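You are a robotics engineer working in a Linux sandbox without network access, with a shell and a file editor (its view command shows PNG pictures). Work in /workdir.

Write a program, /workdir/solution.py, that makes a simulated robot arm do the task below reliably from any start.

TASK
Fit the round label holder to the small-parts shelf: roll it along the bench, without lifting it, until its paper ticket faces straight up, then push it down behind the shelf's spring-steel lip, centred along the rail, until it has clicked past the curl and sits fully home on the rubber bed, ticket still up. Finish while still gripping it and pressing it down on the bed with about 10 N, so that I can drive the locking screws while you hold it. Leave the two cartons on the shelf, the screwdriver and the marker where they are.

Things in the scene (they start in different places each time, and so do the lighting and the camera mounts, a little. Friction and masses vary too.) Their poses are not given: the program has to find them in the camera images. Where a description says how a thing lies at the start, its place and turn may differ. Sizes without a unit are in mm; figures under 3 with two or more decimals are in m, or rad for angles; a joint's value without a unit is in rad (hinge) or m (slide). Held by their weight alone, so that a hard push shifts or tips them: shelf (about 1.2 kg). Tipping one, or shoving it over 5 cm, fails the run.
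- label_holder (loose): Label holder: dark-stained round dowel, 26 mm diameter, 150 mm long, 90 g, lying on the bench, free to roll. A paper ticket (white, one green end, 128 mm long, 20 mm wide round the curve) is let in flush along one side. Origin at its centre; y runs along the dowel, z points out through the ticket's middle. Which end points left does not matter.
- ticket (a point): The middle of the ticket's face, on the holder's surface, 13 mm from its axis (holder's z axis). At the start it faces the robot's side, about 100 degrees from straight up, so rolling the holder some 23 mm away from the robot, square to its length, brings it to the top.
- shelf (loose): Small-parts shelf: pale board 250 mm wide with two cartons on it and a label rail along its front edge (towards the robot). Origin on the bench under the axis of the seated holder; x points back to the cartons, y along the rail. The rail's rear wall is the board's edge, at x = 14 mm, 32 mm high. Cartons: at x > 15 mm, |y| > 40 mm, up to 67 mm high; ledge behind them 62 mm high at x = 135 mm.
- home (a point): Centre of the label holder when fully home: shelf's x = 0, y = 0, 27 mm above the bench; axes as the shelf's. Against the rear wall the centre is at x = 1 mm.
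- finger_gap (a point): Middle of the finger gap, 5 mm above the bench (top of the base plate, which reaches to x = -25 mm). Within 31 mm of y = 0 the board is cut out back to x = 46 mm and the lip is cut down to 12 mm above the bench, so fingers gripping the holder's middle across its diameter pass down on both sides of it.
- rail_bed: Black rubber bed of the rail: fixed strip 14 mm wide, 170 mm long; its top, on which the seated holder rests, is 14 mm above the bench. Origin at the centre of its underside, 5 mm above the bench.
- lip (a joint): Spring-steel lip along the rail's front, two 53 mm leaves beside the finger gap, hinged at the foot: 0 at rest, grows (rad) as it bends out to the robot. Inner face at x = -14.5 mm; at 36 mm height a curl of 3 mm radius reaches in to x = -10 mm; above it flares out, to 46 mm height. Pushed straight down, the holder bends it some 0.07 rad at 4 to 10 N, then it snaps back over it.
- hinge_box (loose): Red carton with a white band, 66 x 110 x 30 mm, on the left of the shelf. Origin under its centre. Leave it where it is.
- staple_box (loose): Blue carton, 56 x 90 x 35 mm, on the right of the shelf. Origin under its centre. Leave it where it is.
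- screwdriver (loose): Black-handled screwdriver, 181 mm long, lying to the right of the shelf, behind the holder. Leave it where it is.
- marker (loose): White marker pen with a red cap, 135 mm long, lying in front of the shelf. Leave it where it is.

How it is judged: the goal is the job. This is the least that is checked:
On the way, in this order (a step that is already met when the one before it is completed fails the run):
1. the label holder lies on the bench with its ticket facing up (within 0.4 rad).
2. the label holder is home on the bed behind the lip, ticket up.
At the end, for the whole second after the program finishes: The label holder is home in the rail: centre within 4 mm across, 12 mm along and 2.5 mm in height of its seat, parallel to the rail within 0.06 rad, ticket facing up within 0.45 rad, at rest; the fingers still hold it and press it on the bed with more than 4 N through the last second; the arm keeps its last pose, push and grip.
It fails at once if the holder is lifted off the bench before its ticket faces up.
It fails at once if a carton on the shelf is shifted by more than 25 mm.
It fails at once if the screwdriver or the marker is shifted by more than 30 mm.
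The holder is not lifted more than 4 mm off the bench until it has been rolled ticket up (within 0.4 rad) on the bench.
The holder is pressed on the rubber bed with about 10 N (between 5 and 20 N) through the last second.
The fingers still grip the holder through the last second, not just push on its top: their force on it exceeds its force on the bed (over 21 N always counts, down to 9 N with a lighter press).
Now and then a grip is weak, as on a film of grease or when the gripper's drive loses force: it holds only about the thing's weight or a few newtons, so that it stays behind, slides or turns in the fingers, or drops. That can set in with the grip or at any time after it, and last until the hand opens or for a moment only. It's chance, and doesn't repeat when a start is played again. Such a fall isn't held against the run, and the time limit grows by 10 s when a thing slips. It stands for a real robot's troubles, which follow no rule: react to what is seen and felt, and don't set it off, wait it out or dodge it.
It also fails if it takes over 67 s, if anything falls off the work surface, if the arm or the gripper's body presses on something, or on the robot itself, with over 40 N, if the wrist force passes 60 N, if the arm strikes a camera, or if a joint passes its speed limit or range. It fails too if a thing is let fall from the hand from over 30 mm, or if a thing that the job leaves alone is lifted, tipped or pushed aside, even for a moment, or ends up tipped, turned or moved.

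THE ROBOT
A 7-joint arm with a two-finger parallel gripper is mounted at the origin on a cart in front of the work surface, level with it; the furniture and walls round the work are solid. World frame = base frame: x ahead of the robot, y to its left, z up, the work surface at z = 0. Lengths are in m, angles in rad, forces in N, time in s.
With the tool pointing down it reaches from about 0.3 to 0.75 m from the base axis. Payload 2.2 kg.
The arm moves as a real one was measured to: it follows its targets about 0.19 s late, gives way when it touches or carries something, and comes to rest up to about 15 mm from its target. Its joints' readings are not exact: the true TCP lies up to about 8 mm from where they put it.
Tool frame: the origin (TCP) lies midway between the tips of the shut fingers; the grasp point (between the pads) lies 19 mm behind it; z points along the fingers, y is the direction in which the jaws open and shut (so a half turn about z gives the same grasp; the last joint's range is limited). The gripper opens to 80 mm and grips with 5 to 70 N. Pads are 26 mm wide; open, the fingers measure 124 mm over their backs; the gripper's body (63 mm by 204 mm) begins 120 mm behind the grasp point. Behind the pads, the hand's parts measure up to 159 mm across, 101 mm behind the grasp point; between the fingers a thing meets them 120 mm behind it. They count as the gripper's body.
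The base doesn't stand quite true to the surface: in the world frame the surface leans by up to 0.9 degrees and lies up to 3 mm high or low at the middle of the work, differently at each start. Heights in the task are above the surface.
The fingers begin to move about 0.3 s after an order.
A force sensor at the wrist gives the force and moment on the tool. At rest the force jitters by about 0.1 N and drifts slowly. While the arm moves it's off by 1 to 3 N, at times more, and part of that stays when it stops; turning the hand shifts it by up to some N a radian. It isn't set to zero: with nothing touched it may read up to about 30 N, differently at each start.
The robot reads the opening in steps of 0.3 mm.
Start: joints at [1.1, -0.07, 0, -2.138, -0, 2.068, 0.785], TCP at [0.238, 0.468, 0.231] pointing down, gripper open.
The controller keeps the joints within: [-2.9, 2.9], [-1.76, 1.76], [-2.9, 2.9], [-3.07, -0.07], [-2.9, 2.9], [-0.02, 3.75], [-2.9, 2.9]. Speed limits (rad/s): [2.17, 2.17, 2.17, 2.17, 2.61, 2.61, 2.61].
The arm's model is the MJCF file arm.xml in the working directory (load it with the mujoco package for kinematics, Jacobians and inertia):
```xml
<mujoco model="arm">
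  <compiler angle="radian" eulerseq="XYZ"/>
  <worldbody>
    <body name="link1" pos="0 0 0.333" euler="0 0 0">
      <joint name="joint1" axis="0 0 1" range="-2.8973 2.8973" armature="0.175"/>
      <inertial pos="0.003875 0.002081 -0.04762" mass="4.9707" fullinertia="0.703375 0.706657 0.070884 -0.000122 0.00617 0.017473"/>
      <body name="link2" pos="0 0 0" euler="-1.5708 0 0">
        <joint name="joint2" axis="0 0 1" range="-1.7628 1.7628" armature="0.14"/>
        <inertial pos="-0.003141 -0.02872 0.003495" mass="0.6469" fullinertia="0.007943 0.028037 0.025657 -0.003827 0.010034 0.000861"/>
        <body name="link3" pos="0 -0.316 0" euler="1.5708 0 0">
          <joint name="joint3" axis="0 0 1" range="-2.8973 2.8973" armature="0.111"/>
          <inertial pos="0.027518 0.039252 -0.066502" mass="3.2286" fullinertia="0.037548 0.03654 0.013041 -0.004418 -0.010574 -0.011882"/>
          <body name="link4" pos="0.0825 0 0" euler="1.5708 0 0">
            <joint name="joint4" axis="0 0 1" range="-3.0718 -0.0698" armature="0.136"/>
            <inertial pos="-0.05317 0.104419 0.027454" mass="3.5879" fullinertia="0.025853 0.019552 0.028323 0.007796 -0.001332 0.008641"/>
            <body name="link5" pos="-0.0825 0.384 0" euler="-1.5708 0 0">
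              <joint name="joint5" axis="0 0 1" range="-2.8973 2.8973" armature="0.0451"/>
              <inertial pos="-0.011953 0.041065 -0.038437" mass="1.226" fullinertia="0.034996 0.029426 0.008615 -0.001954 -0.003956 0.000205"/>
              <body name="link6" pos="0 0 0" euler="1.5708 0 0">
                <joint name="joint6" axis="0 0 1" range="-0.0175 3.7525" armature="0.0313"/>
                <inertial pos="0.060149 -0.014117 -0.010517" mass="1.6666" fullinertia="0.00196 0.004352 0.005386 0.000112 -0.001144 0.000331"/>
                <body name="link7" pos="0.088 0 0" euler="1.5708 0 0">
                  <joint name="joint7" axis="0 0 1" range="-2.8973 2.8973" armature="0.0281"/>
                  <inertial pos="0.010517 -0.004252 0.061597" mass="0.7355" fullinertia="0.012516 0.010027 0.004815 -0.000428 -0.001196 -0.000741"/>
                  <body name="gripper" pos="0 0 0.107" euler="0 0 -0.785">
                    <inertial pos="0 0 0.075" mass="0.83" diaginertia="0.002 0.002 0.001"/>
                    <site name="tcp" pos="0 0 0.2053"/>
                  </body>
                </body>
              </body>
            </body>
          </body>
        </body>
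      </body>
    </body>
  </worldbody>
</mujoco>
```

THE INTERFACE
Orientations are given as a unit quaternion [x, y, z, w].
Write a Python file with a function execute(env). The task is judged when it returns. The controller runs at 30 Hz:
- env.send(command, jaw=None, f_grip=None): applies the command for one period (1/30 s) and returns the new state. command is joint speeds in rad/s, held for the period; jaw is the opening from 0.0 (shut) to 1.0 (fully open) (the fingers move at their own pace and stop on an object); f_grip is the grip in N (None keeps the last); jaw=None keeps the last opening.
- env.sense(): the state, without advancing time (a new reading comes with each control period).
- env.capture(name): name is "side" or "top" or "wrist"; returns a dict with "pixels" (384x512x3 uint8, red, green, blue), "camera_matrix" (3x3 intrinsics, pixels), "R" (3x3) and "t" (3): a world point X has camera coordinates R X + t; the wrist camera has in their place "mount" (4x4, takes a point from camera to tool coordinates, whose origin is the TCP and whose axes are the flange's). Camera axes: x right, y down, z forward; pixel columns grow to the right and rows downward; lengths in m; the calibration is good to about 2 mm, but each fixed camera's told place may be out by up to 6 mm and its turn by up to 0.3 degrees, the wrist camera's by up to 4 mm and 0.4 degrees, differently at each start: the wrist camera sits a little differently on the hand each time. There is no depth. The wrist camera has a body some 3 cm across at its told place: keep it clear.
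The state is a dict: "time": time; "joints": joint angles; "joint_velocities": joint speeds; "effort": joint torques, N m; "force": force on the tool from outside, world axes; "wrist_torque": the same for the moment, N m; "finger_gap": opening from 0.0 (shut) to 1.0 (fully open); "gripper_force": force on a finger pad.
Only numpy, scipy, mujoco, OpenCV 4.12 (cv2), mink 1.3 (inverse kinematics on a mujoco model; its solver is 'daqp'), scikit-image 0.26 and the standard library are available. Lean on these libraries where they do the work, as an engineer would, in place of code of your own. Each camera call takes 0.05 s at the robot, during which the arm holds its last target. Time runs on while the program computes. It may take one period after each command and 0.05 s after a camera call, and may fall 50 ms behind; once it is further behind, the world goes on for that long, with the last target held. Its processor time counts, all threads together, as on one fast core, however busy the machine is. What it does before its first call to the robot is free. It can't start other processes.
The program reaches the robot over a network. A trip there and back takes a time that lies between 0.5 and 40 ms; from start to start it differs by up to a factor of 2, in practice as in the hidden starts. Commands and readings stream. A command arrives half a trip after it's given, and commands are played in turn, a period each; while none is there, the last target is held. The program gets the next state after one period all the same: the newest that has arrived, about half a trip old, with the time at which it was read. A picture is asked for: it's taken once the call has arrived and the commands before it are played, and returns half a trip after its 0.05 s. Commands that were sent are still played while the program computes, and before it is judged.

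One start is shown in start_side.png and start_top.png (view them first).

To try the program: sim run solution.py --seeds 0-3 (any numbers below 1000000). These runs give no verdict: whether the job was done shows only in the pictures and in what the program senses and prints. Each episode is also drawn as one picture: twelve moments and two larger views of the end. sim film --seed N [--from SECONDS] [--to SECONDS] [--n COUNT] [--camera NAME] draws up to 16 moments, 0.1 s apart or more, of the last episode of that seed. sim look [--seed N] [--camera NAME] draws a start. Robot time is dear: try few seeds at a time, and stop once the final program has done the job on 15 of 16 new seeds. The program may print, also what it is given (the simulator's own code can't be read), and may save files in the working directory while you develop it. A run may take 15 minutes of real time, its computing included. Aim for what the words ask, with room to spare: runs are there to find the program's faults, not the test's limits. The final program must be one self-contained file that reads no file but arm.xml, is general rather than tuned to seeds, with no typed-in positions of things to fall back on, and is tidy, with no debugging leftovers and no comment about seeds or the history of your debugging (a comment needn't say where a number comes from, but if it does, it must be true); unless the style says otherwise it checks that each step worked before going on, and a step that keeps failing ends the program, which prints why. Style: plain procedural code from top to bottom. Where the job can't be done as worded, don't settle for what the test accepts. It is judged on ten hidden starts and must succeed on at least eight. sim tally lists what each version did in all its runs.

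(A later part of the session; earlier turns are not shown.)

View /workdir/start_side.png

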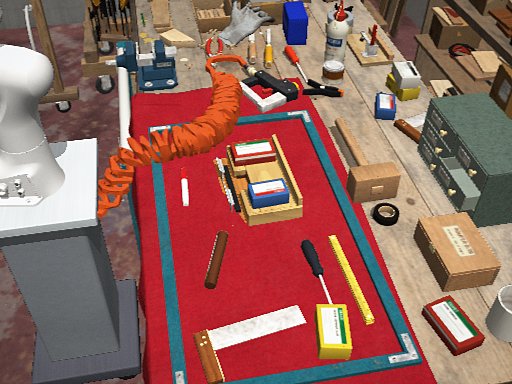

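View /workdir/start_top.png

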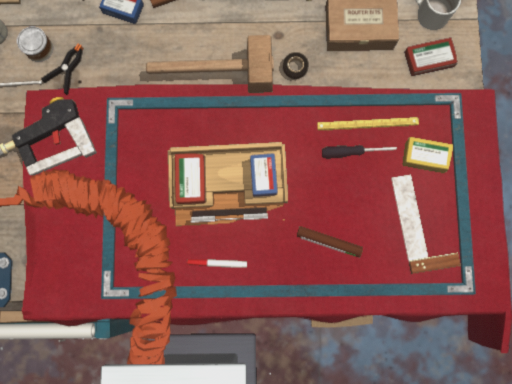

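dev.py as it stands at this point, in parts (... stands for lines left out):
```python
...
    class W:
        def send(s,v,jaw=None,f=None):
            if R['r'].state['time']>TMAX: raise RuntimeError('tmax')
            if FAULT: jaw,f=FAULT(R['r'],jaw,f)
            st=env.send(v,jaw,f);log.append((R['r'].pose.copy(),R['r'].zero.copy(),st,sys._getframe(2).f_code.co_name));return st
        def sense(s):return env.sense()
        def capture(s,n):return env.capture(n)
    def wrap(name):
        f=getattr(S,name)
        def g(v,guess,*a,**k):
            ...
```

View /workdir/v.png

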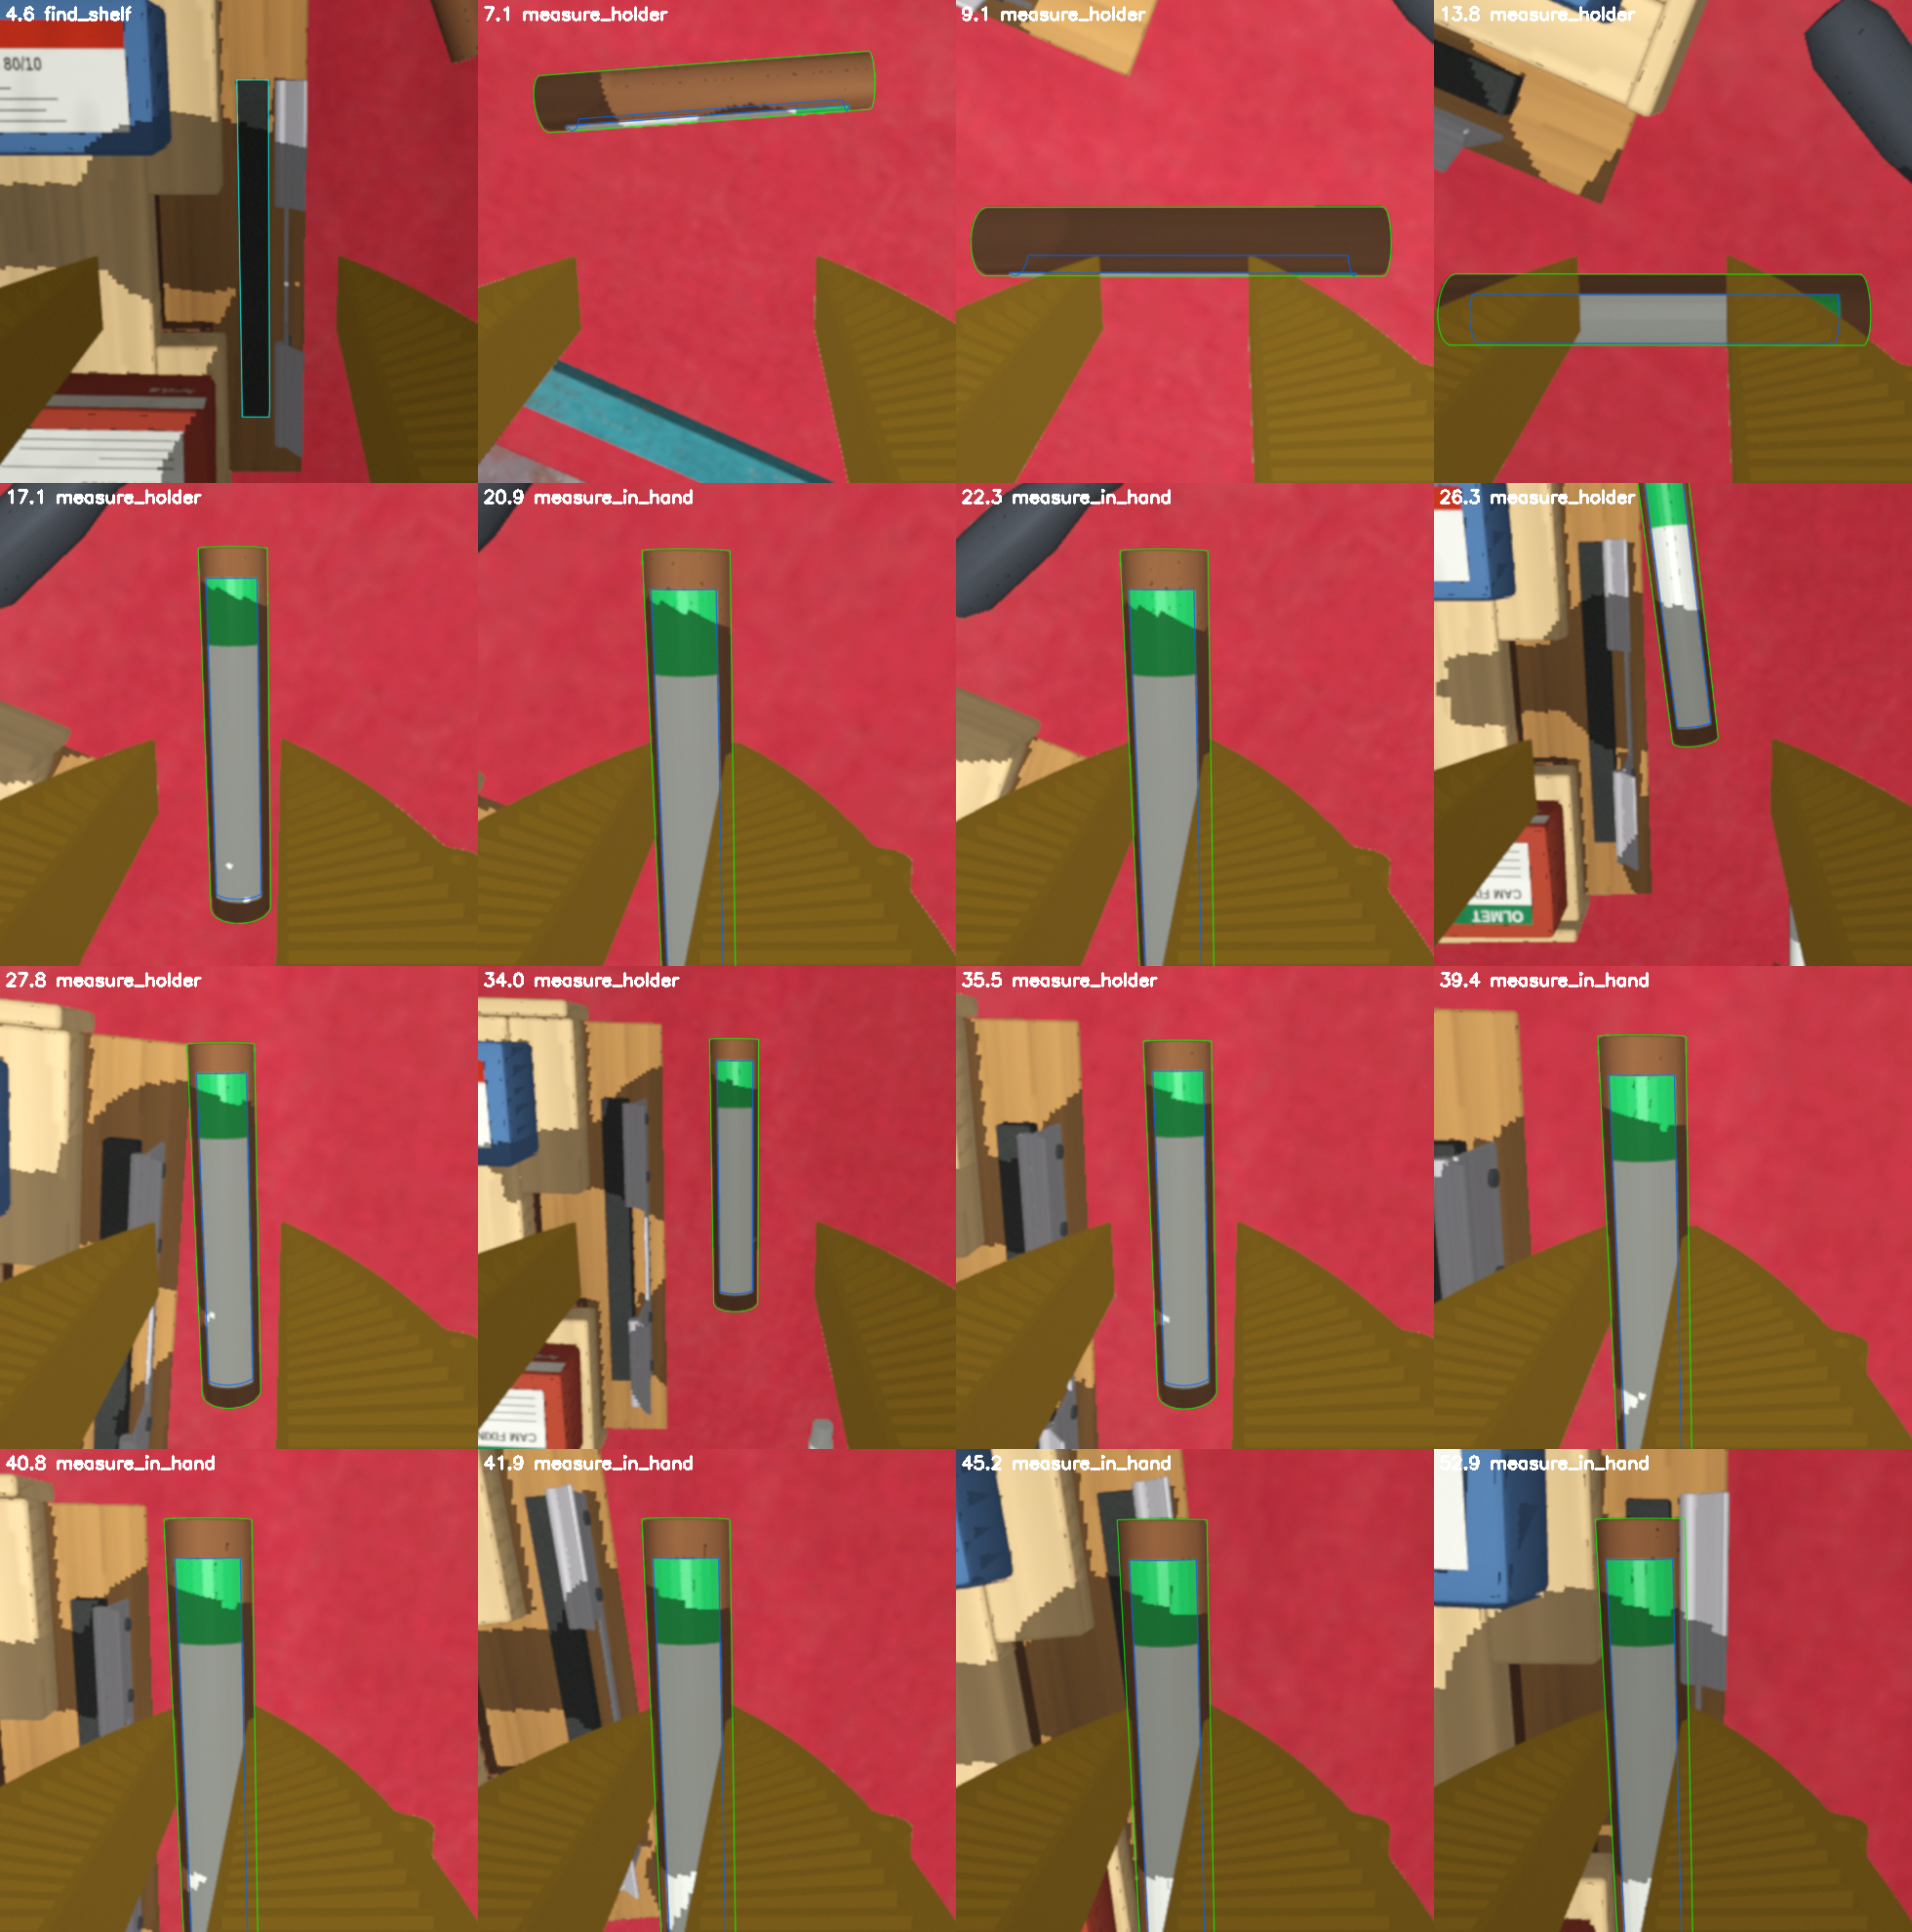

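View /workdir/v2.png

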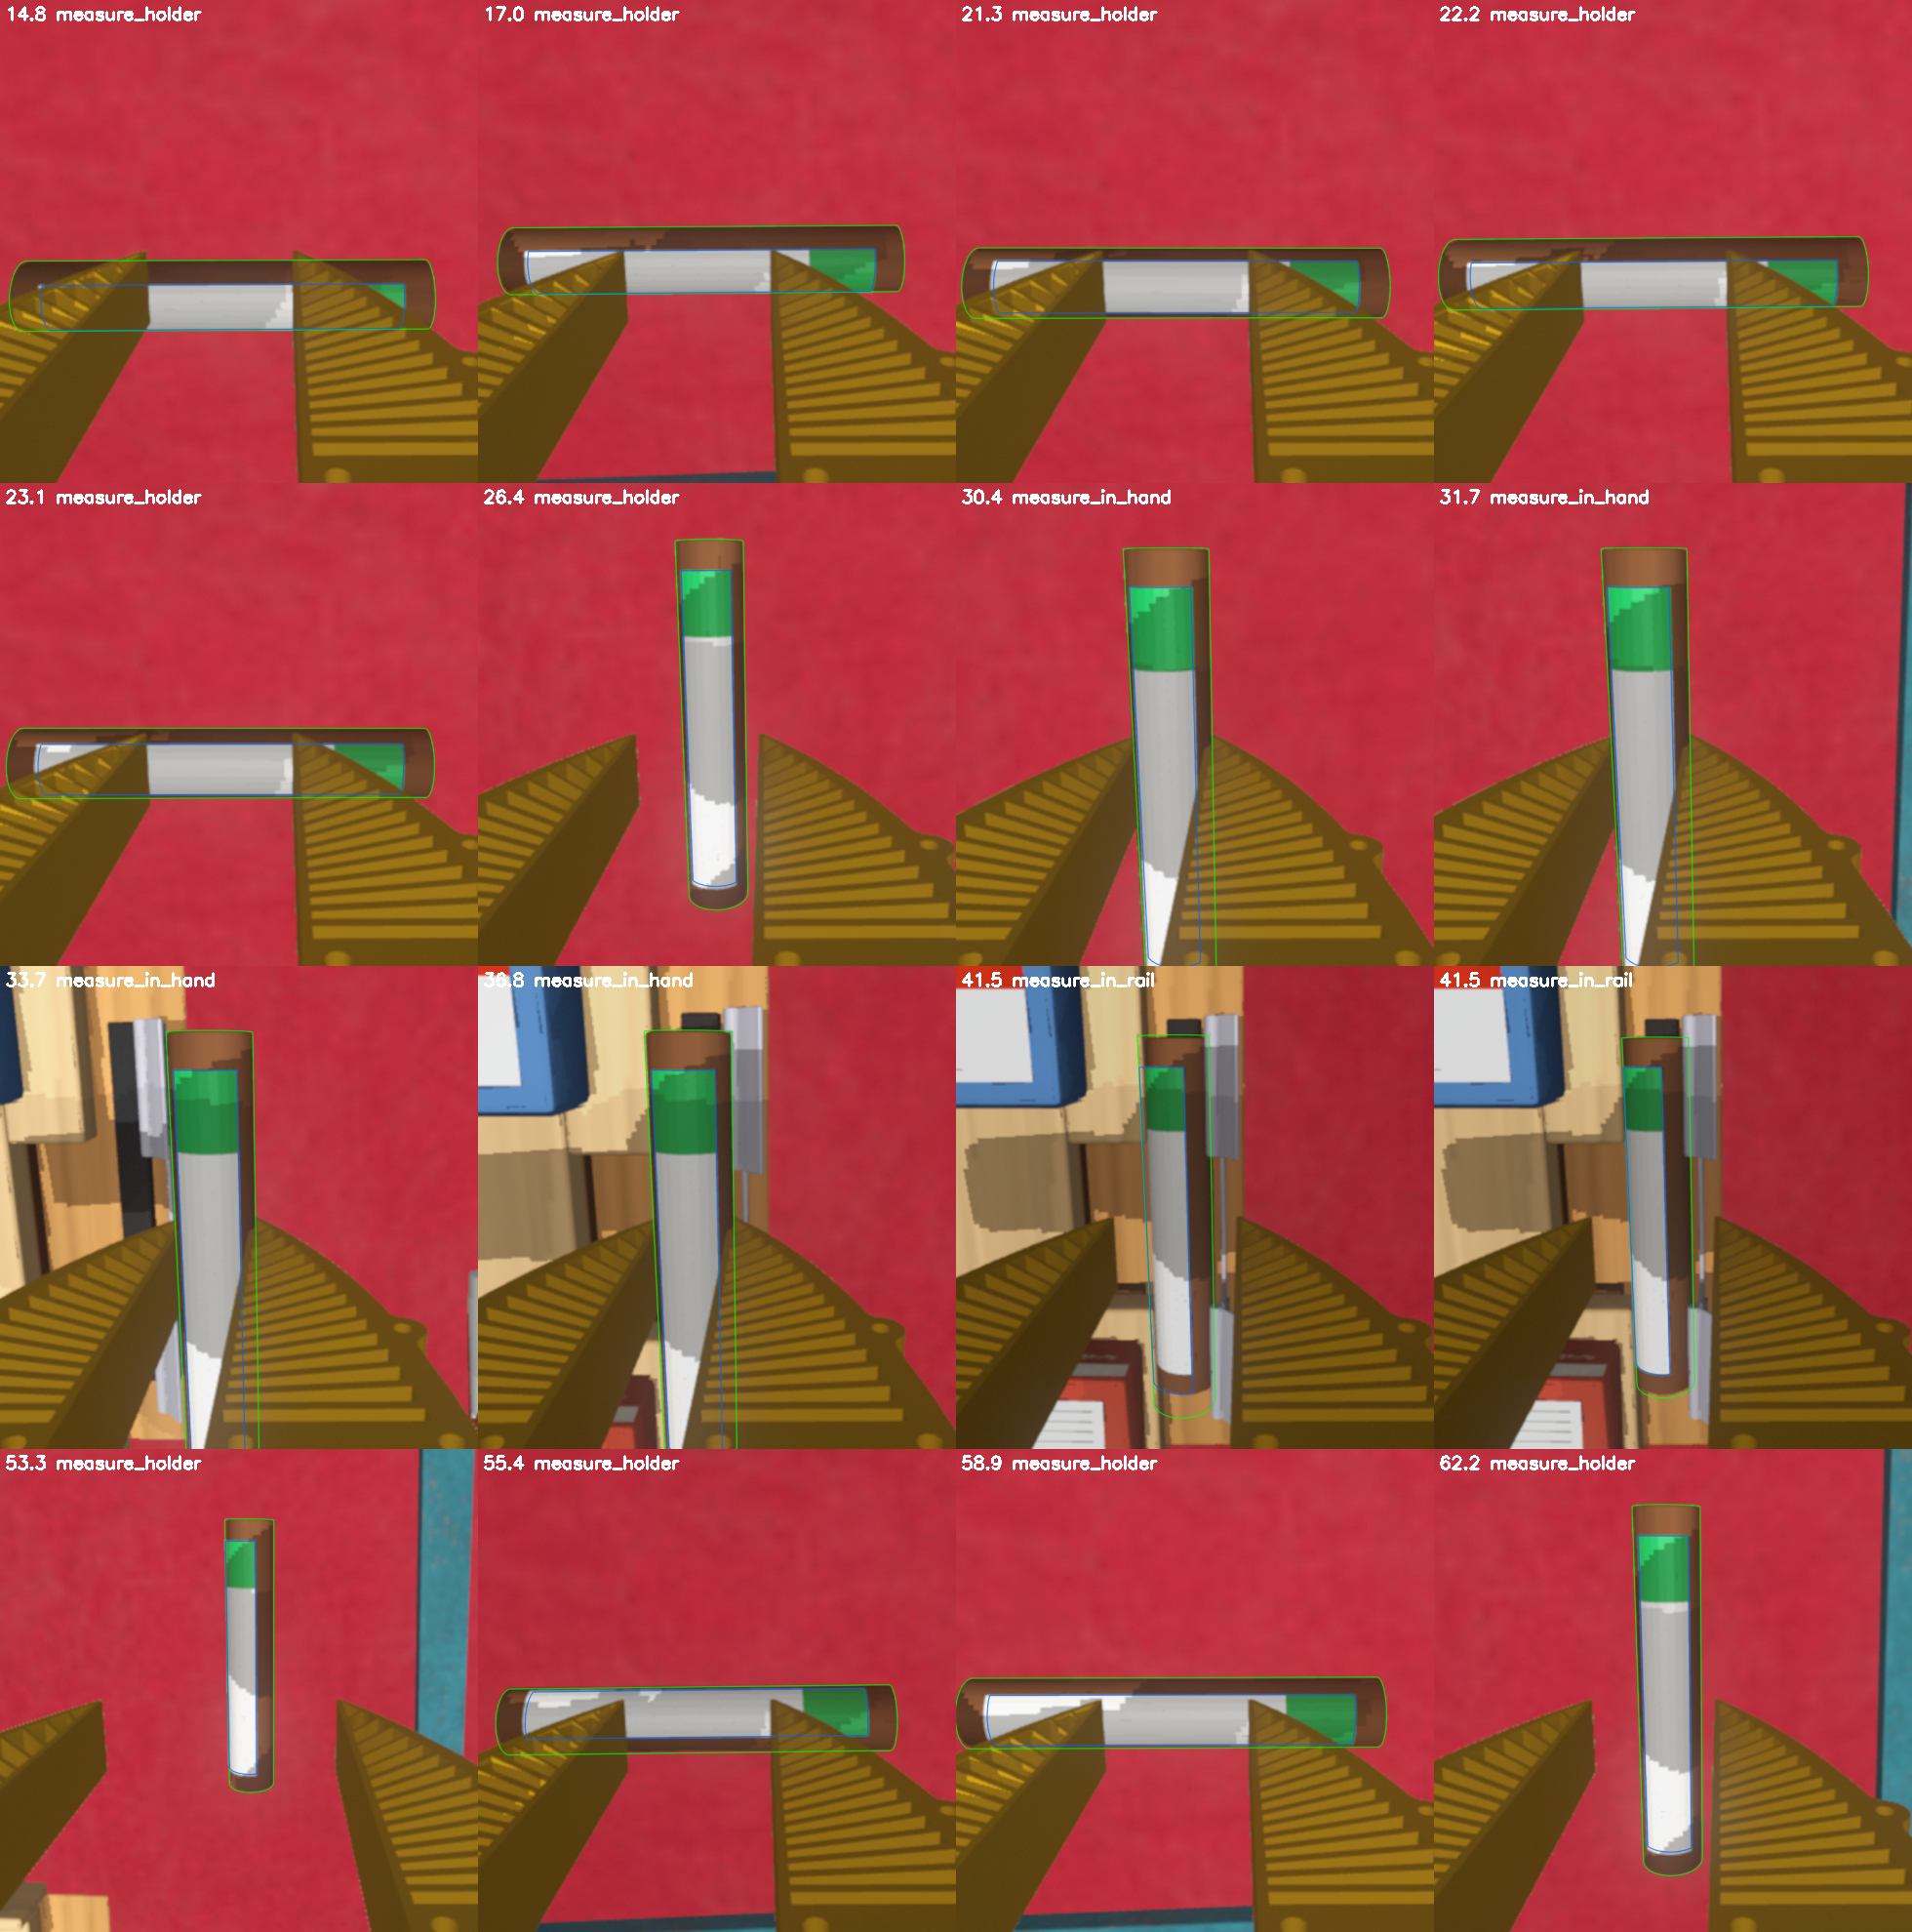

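```bash
cd /workdir; python - <<'E'
s=open('solution.py').read()
def rep(a,b):
    global s
    assert a in s,a
    s=s.replace(a,b)
def between(a,b,new):
    global s
    i=s.index(a);j=s.index(b,i) if b else len(s);s=s[:i]+new+s[j:]
rep("A hand pose is [x, y, z, yaw] of the TCP, fingers down.","A hand pose is [x, y, z, yaw, lean] of the TCP, fingers down;\nlean swings the hand in the plane of its jaws and so rolls a gripped holder.")
rep("= range(6)\n","= range(6)\nLEAN = 4\n")
rep("GRIP_OPENING = 0.042","HOVER_OPENING = 0.044\nGRIP_OPENING = 0.036")
rep("(0.017, 0.028)","(0.014, 0.028)");rep("GRIP_FORCE = 50.0","GRIP_FORCE = 45.0")
rep("GRIP_DEPTH = ","CARRY_LANE = -0.057  # shelf x along which the holder is carried, with room for a finger before the lip\nGRIP_DEPTH = ")
rep("np.arctan2(turn[1, 0], turn[0, 0])]","np.arctan2(turn[1, 0], turn[0, 0]), np.arcsin(turn[2, 1])]")
rep("down = level_axes(pose[YAW]).T * [1, -1, -1]\n    return np.r_[pose[:3] - tcp, Rotation.from_matrix(down @ turn.T).as_rotvec()], jacobian",
    "down = Rotation.from_euler(\"ZX\", [pose[YAW], np.pi - pose[LEAN]]).as_matrix()\n    return np.r_[pose[:3] - tcp, Rotation.from_matrix(down @ turn.T).as_rotvec()], jacobian")
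rep("    distance, turn = np.linalg.norm(goal[:3] - start[:3]), abs(goal[YAW] - start[YAW])\n","    distance, (turn, lean) = np.linalg.norm(goal[:3] - start[:3]), np.abs(goal - start)[YAW:]\n")
rep("0.9 * turn)","0.9 * turn, 3.0 * lean)")
rep("height, robot.pose[YAW]], bump","height, robot.pose[YAW:]], bump");rep("+ 0.002, start[YAW]]","+ 0.002, start[YAW:]]")
rep("thing[YAW] + turn]\n",'''thing[YAW] + turn, 0]


def jaws_on(holder, depth, lean=0.0):
    """Hand pose with the jaws across the holder and the fingertips this far past its axis."""
    pose = hand_at(holder, -depth * np.sin(lean), -depth * np.cos(lean), GRIP_TURN)
    pose[LEAN] = lean
    return pose
''')
between("def press_until_steady","def ease_off",'''def press_until_steady(robot, newtons, floor, steady_time=0.25, band=1.2, seating=False):
    """Go down until this force is borne without sinking; the fingertips must stay above floor.

    While seating, the hand also gives way sideways so as not to shove the shelf, and minds its grip.
    """
    heights = deque(maxlen=int(steady_time / PERIOD))
    start = robot.pose[:2]
    for _ in range(int(8 / PERIOD)):
        place = robot.pose[:2]
        if seating:
            check_grip_force(robot)
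            sideways = force(robot)[:2] - force(robot)[:2].clip(-1.2, 1.2)
            place = np.clip(place + 0.0015 * PERIOD * sideways, start - 0.004, start + 0.004)
        press_step(robot, newtons, place)
        heights.append(hand(robot)[Z])
        if heights[-1] < floor:
            raise Setback("the fingers sank too far while pressing")
        if abs(force(robot)[Z] - newtons) > band:
            heights.clear()
        elif len(heights) == heights.maxlen and np.ptp(heights) < 0.0003:
            return
    raise Setback("the pressing force did not settle")


def check_grip_force(robot):
    if robot.state["gripper_force"] < GRIP_FORCE / 2:
        raise Setback("the grip has lost its force")


''')
between("def press_step","    pose[Z] -= PERIOD",'''def press_step(robot, newtons, place):
    """One period of pressing down with this force at place (x, y)."""
    pose = np.r_[place, robot.pose[Z:]]
''')
between("def find_shelf","def spot_holder",'''def spot_shelf(overview):
    shelf, score = match_pattern(overview, SHELF_PATTERN, view_centre(overview, BED_HEIGHT), 0.35,
                                 np.arange(-0.7, 0.71, 0.07), 0.004)
    if score < 0.65:
        raise Failure("the shelf is not to be seen from above")
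    shelf[Z] = 0
    return shelf


def inspect_shelf(robot, rough):
    """Measure the empty rail with the wrist camera. The last look does not insist on both of its ends."""
    viewpoint = np.r_[to_world(rough, [0.008, -0.012, 0]), rough[YAW]]
    for height, end_points in ((0.09, 4), (0.13, 4), (0.11, 0)):
        move(robot, hand_at(viewpoint, 0, height, GRIP_TURN))
        view = look(robot)
        guess, _ = match_pattern(view, BED_PATTERN, rough[:3] + BED_HEIGHT * UP, 0.03,
                                 rough[YAW] + np.linspace(-0.12, 0.12, 13), 0.0015)
        guess[Z] = rough[Z]
        shelf, outline_count, end_count = fit_shelf(view, guess, [0.005, 0.008, 0.005, 0.05])
        if outline_count > 70 and end_count >= end_points and abs(shelf[Z]) < 0.018:
            return shelf
    raise Failure("the rail's rubber bed cannot be made out")


''')
rep("HOME_HEIGHT = 0.027\n","BED_HEIGHT = 0.014\nHOME_HEIGHT = BED_HEIGHT + RADIUS\n")
rep("for z in (0.005, 0.014)])","for z in (0.005, BED_HEIGHT)])")
rep('''    ends = [(np.linspace([-0.005, end * 0.085, 0.014], [0.005, end * 0.085, 0.014], 10), np.tile([end, 0, 0], (10, 1)))
            for end in (-1, 1)]''','''    left_end = np.linspace([-0.005, 0.085, BED_HEIGHT], [0.005, 0.085, BED_HEIGHT], 10)
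    ends = [(left_end * [1, side, 1], np.tile([side, 0, 0], (10, 1))) for side in (-1, 1)]''')
rep('''    robot.opening = GRIP_OPENING
    if np.linalg.norm(robot.pose[:2] - shelf[:2]) < 0.03:
        move_to_height(robot, shelf[Z] + MOUTH_HEIGHT + 0.03)
''','''    robot.opening = HOVER_OPENING
    if np.linalg.norm(robot.pose[:2] - shelf[:2]) < 0.04:
        if robot.pose[Z] < shelf[Z] + 0.06:
            move_to_height(robot, shelf[Z] + 0.07)
        move(robot, hand_at(shelf, 0, 0.075, GRIP_TURN))
''')
rep('''    robot.opening = GRIP_OPENING
    move(robot, hand_at(holder, 0, RADIUS + 0.025, GRIP_TURN))''','''    robot.opening = HOVER_OPENING
    move(robot, hand_at(holder, 0, HOVER_HEIGHT, GRIP_TURN))''')
rep("CARRY_LANE = ","HOVER_HEIGHT = 0.04  # fingertips over the centre of the holder on the bench, clear of the lip\nCARRY_LANE = ")
between("    for _ in range(3):\n        start = robot.pose[:2]","        press_until_steady(robot, ROLL_FORCE, floor=holder[Z] + RADIUS - 0.007)\n",'''    for _ in range(3):
        start, touched = robot.pose[:2], hand(robot)[:3]
        for share in smooth_shares(1.1 + abs(travel) / 0.016):
            press_step(robot, ROLL_FORCE, start + 2 * travel * share * across[:2])
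            if abs((hand(robot)[:3] - touched) @ across) + 0.15 * hand_speed(robot) > 2 * abs(travel):
                break
''')
rep("if abs(travel) < 0.0008:","if abs(travel) < 0.0013:")
between("def grip(","    robot.opening = 0.0\n",'''def grip(robot, holder, lean=0.0):
    """Grip the holder's middle across its diameter."""
    zero_force(robot)
    robot.opening = GRIP_OPENING
    move(robot, jaws_on(holder, -RADIUS - 0.005, lean), tolerance=0.0025, bump=7.0)
    move(robot, jaws_on(holder, GRIP_DEPTH, lean), tolerance=0.0008, bump=7.0)
''')
rep('''    if robot.state["gripper_force"] < GRIP_FORCE / 2:
        raise Setback("the grip has lost its force")
    _, along''','''    check_grip_force(robot)
    _, along''')
between("def let_go(","def execute",'''def let_go(robot, shelf):
    """Open the hand, first lowering the holder onto what is under it if it is held in the air."""
    if robot.holding and not robot.yielding:
        low = shelf[Z] + 0.012 + (MOUTH_HEIGHT - RADIUS if over_rail(shelf, robot.pose) else 0)
        with suppress(Setback):
            zero_force(robot)
            if robot.pose[Z] > low:
                move_to_height(robot, low, bump=6.0)
        with suppress(Setback):
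            if robot.holding:
                press_until_steady(robot, 3.0, floor=low - 0.02, steady_time=0.1)
    robot.holding = False
    ease_off(robot)
    open_hand(robot, GRIP_OPENING)


def over_rail(shelf, pose):
    across, along, _ = offset_from(shelf, pose)
    return abs(across) < 0.02 and abs(along) < 0.1


def rolls_into_shelf(shelf, holder):
    """Whether rolling the holder ticket-up would bring it or the fingers up against the shelf."""
    rolled = np.linspace([-RADIUS * holder[ROLL], -HALF_LENGTH, 0], [-RADIUS * holder[ROLL], HALF_LENGTH, 0], 16)
    places = [offset_from(shelf, point) for point in holder[:3] + rolled @ level_axes(holder[YAW])]
    return any(across > CARRY_LANE and abs(along) < 0.125 for across, along, _ in places)


def shift_clear_of_lip(shelf, holder):
    """How far along the rail from the holder's middle there is room for a finger between it and the lip."""
    across, along, _ = offset_from(shelf, holder)
    if across < CARRY_LANE + 0.002 or not 0.014 < abs(along) < 0.104:
        return 0.0
    return np.sign(along) * (0.01 if abs(along) < 0.058 else 0.106) - along


def take_to_free_spot(robot, shelf, holder, spot):
    """Take the holder from where it cannot be worked on and put it down at spot, where it can."""
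    if not over_rail(shelf, holder):
        holder = hover_over(robot, holder)
        axis = level_axes(holder[YAW])[Y]
        holder[:3] += shift_clear_of_lip(shelf, holder) * np.sign(axis @ level_axes(shelf[YAW])[Y]) * axis
        move(robot, hand_at(holder, 0, HOVER_HEIGHT, GRIP_TURN))
    grip(robot, holder)
    move_to_height(robot, shelf[Z] + CARRY_HEIGHT - GRIP_DEPTH)
    move(robot, hand_at(spot, RADIUS * holder[ROLL] / 2, CARRY_HEIGHT - GRIP_DEPTH - RADIUS, GRIP_TURN))
    let_go(robot, shelf)
    return find_holder_again(robot, shelf)


def turn_in_rail(robot, shelf, holder):
    """Turn a holder that has rolled in the rail back towards ticket-up, by swinging the hand about it."""
    lean = np.clip(holder[ROLL] / 2, -0.25, 0.25)
    grip(robot, holder, lean)
    move(robot, jaws_on(holder, GRIP_DEPTH, -lean))
    open_hand(robot, GRIP_OPENING)
    move(robot, jaws_on(holder, -0.035, -lean))
    return find_holder_again(robot, shelf)


def recover(robot, shelf, free_spot):
    """After a setback, get the holder to where the job can go on; returns its pose and the shelf's."""
    holder = find_holder_again(robot, shelf)
    for _ in range(ATTEMPTS):
        if not over_rail(shelf, holder):
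            break
        if abs(holder[ROLL]) < 0.8 * ROLL_LIMIT:
            return holder, shelf
        holder = turn_in_rail(robot, shelf, holder)
    else:
        raise Failure("the holder cannot be turned ticket-up in the rail")
    if np.linalg.norm(holder[:2] - free_spot[:2]) > 0.04:
        shelf = inspect_shelf(robot, shelf)
        move(robot, hand_at(holder, 0, 0.07, GRIP_TURN), tolerance=0.02)
        if shift_clear_of_lip(shelf, holder) or (abs(holder[ROLL]) > ROLL_AIM and rolls_into_shelf(shelf, holder)):
            holder = take_to_free_spot(robot, shelf, holder, free_spot)
    return holder, shelf


def carry_to_rail(robot, shelf):
    """Lift the holder, take it round the front of the shelf and line it up just over the lip."""
    check_grip(robot)
    height = CARRY_HEIGHT - GRIP_DEPTH
    move_to_height(robot, shelf[Z] + height)
    across, along, _ = offset_from(shelf, check_grip(robot))
    if across > CARRY_LANE and abs(along) > 0.11:
        corner = np.r_[to_world(shelf, [0, np.sign(along) * 0.11, 0]), shelf[YAW]]
        move(robot, hand_at(corner, CARRY_LANE, height, GRIP_TURN), tolerance=0.02)
    move(robot, hand_at(shelf, CARRY_LANE, height, GRIP_TURN))
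    holder = check_grip(robot)
    hand_from_holder = np.r_[hand(robot)[:LEAN] - holder[:TILT], 0]
    for clearance, tolerance in ((0.022, 0.002), (0.009, 0.0012)):
        move(robot, hand_at(shelf, 0.001, MOUTH_HEIGHT + clearance, 0) + hand_from_holder, tolerance)
    zero_force(robot)


def press_home(robot, shelf):
    """Click the gripped holder past the curl, see that it is home and leave it pressed on the bed."""
    home = np.r_[shelf[:3] + HOME_HEIGHT * UP, shelf[YAW]]
    holder = check_grip(robot)
    tips_at_home = home[Z] - (holder[Z] - hand(robot)[Z])
    for newtons in CLICK_FORCES:
        press_until_steady(robot, newtons, tips_at_home - 0.006, band=2.5, seating=True)
        if hand(robot)[Z] < tips_at_home + 0.006:
            break
    else:
        raise Setback("the holder does not pass the curl")
    floor = hand(robot)[Z] - 0.002
    press_until_steady(robot, HOLD_FORCE, floor, steady_time=0.6, seating=True)
    holder = check_grip(robot)
    miss = offset_from(home, holder)
    report = (f"{miss[X] * 1000:+.1f} mm across, {miss[Y] * 1000:+.1f} mm along, {miss[Z] * 1000:+.1f} mm up, "
              f"skew {holder[YAW] - home[YAW]:+.3f} rad, ticket {holder[ROLL]:+.2f} rad")
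    if np.any(np.abs(miss) > [0.005, 0.008, 0.006]) or abs(holder[YAW] - home[YAW]) > 0.05:
        raise Setback(f"the holder is not home: {report}")
    press_until_steady(robot, HOLD_FORCE, floor, seating=True)
    print(f"home: {report}; pressing with {force(robot)[Z]:.1f} N, gripping with {robot.state['gripper_force']:.0f} N")


def fit_label_holder(robot):
    calibrate_wrist_camera(robot)
    overview = look(robot, "top")
    shelf = spot_shelf(overview)
    holder = spot_holder(overview, view_centre(overview, RADIUS), 0.4)
    if holder is None:
        raise Failure("the holder is not to be seen from above")
    move(robot, hand_at(shelf, 0, 0.15, GRIP_TURN), tolerance=0.02)
    shelf = inspect_shelf(robot, shelf)
    holder = inspect_holder(robot, holder)
    free_spot = hand_at(holder, -RADIUS * holder[ROLL] / 2, 0, 0)
    for attempt in range(ATTEMPTS):
        try:
            if attempt:
                holder, shelf = recover(robot, shelf, free_spot)
            if not over_rail(shelf, holder):
                holder = roll_ticket_up(robot, holder)
            grip(robot, holder)
            if np.linalg.norm(holder[:2] - shelf[:2]) > 0.006:
                carry_to_rail(robot, shelf)
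            press_home(robot, shelf)
            return
        except Setback as setback:
            print(f"at {robot.state['time']:.1f} s: {setback}")
            let_go(robot, shelf)
    raise Failure(f"the holder is not home after {ATTEMPTS} attempts")


''')
open('solution.py','w').write(s)
E
sed -i 's/TMAX=64/TMAX=65/' faults.py
python - <<'E'
s=open('/workdir/dev.py').read()
s=s.replace("            if FAULT: jaw,f=FAULT(R['r'],jaw,f)\n            st=env.send(v,jaw,f);","            j0=jaw\n            if FAULT: jaw,f=FAULT(R['r'],jaw,f)\n            st=env.send(v,jaw,f)\n            if jaw!=j0: st=dict(st,gripper_force=45.)\n            ")
open('/workdir/dev.py','w').write(s)
E
python -c "
import solution as S,numpy as np,t3
e=t3.Env(t3.th,3);r=S.connect(e);h=np.array([.5,-.1,.03,.1,0,0])
S.move(r,S.hand_at(h,0,.1,S.GRIP_TURN),.02);S.move(r,S.jaws_on(h,.0095,.25));print(S.hand(r),-S.kinematics(r.state['joints'])[1][:,2],e.pk)"
sim run f_press.py --seeds 4; sim run f_lip.py --seeds 5
```

```text
[ 0.498 -0.1    0.021 -1.47   0.246] [0.242 0.024 0.97 ] 0.8538388431820284
seed 4: ran (37.56 s, 0.47 s of it while the program computed)
  peaks (forces smoothed over 0.04 s; joint_speed as a share of its limit): {'wrist_N': 11.88, 'joint_speed': 0.73}
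  printed:
      4.6 inspect_shelf [ 548.  -104.2    2.   -53.5    0.    -0. ] (185, 10) rel [ -3.1   1.5 -90.8]
      7.1 measure_holder [  397.9  -378.4    16.6   -33.8    -0.6 -1671.8] (197, 53) rel [ 75.5  -2.3 -76.4]
      8.5 measure_holder [  398.3  -379.1    17.9   -32.7   -19.5 -1645. ] (189, 34) rel [ 11.6  -2.2 -25.7]
      12.9 measure_holder [ 420.8 -382.    16.7  -35.8   -0.9  -18. ] (140, 28) rel [ -9.8  -0.5 -12.9]
      16.2 measure_holder [ 419.7 -382.1   17.1  -29.     3.   -82. ] (210, 112) rel [ -3.1  -2.9 -39.2]
    on the bench: ticket -0.08 rad from straight up
      20.2 measure_in_hand [ 420.6 -381.    15.9  -26.5   -1.7  -65.9] (149, 85) rel [0.4 1.3 7.9]
      21.4 measure_in_hand [ 421.1 -382.    85.1  -23.    -8.5  -63.3] (148, 85) rel [0.4 1.4 7.9]
      23.5 measure_in_hand [ 491.1 -102.6   88.   -52.    -5.8  -62.9] (148, 85) rel [0.4 1.3 7.7]
      25.7 measure_in_hand [ 547.9 -105.2   56.8  -55.3  -14.9  -39.3] (0, 85) rel [-0.   1.2  9.4]
    FAULT press 26.0167
    at 27.8 s: the fingers sank too far while pressing
      30.7 measure_in_rail [ 548.9 -106.2   31.3  -53.4   -0.4  171.1] (0, 124) rel [  0.2  -2.3 -46.4]
      30.7 measure_in_rail [ 548.9 -106.1   31.2  -53.3    0.9  169.6] (0, 124) rel [  0.3  -2.3 -46.5]
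      33.4 measure_in_hand [ 549.2 -104.8   30.6  -53.4   -3.8  164. ] (0, 83) rel [-0.   1.1  8.4]
      35.0 measure_in_hand [ 549.  -104.7   30.5  -51.4    3.4  150.4] (0, 90) rel [-0.1  1.2  8.5]
    home: +1.1 mm across, -0.4 mm along, +1.4 mm up, skew +0.002 rad, ticket +0.15 rad; pressing with 9.2 N, gripping with 45 N
    tag 167713 mount [ 0.2  0.9 -3.5]
    after [-1.5  0.9  9.3] [-1.6  0.8  9.4]
seed 4 drawn, picture: /workdir/pics/film_16_4.png
1 run
seed 5: ran (67.37 s, 0.4 s of it while the program computed)
  peaks (forces smoothed over 0.04 s; joint_speed as a share of its limit): {'wrist_N': 5.34, 'joint_speed': 0.73}
  printed:
      4.5 inspect_shelf [ 551.9 -107.8    0.9   18.3    0.    -0. ] (187, 10) rel [ -7.2   2.5 -91.5]
      7.6 measure_holder [  387.9  -381.7     8.8   346.1     1.1 -1669.4] (189, 54) rel [ 63.5  -2.1 -84.2]
      8.9 measure_holder [  390.1  -380.5    10.2   350.2    -6.8 -1661.4] (164, 36) rel [ 13.   -0.4 -25.6]
      13.3 measure_holder [ 412.2 -375.8   10.3  348.6   -2.6  -42.4] (140, 25) rel [-10.2  -0.8 -11.7]
      16.7 measure_holder [ 411.8 -376.8    9.8  346.3   18.6  -66.9] (211, 112) rel [ -3.6  -2.4 -40.2]
    on the bench: ticket -0.07 rad from straight up
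      20.8 measure_in_hand [ 412.3 -375.9    8.4  349.    21.   -48.6] (152, 86) rel [0.2 1.1 7.8]
      22.1 measure_in_hand [ 412.  -376.4   84.   351.2   17.2  -43. ] (152, 86) rel [0.3 1.1 7.6]
      24.1 measure_in_hand [ 493.5 -108.9   86.4   20.3   26.9  -46.6] (153, 86) rel [0.1 1.  8.3]
    FAULT lip 24.55
    at 25.6 s: the holder slipped out of the fingers
      27.6 measure_in_rail [ 553.1 -109.2   41.7   19.3   -0.6  819.1] (0, 67) rel [  1.1  -0.8 -35.5]
      27.6 measure_in_rail [ 553.2 -109.1   41.5   19.5    1.1  817. ] (0, 67) rel [  1.2  -0.7 -35.7]
      36.3 measure_in_rail [ 554.5 -115.5   41.8   20.1   -2.1  227.7] (0, 111) rel [  3.   -7.6 -33.9]
      36.3 measure_in_rail [ 554.6 -115.4   41.7   21.3   -2.1  220.8] (0, 117) rel [  3.1  -7.6 -33.9]
      40.1 measure_in_hand [ 555.2 -114.1   40.2   25.1   12.7  184.5] (0, 90) rel [-0.1  1.5  7.9]
      41.3 measure_in_hand [ 554.3 -113.4   85.5   24.3   15.9  187.6] (0, 87) rel [-0.1  1.5  7.8]
      42.5 measure_in_hand [ 493.5 -106.    85.5   30.7   50.4  254.4] (150, 33) rel [-0.6  1.7  6.6]
    at 42.5 s: the ticket is not to be seen between the fingers
      47.3 measure_holder [ 493.7 -111.9   12.6   16.1   10.8  230.9] (156, 102) rel [  -1.6   -3.  -126.5]
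      48.8 inspect_shelf [ 551.7 -107.8    0.7   18.2    0.    -0. ] (183, 10) rel [ -6.6  11.3 -92.7]
      51.9 measure_holder [ 494.8 -108.7   13.3   14.    12.6  177.5] (170, 83) rel [ -0.9   3.  -25.2]
      55.8 measure_holder [ 493.2 -108.6   13.    15.4   17.    57.6] (151, 73) rel [  1.5   0.4 -12.3]
      59.2 measure_holder [ 493.4 -110.4   11.9   21.9   32.1  126.4] (144, 111) rel [ -0.4  -5.3 -40.9]
    on the bench: ticket +0.13 rad from straight up
      62.9 measure_in_hand [ 493.2 -109.2    9.    26.7   -5.5  267.2] (124, 14) rel [-0.1  1.3  5.9]
    at 62.9 s: the ticket is not to be seen between the fingers
    Traceback (most recent call last):
      File "/workdir/dev.py", line 11, in send
        if R['r'].state['time']>TMAX: raise RuntimeError('tmax')
                                      ^^^^^^^^^^^^^^^^^^^^^^^^^^
    RuntimeError: tmax
    
    tag 168251 mount [-2.2  0.  -2.4]
    after [-0.7 -0.8 -0.4] [ 0.3 -0.3 -0.4]
seed 5 drawn, picture: /workdir/pics/film_17_5.png
1 run
```

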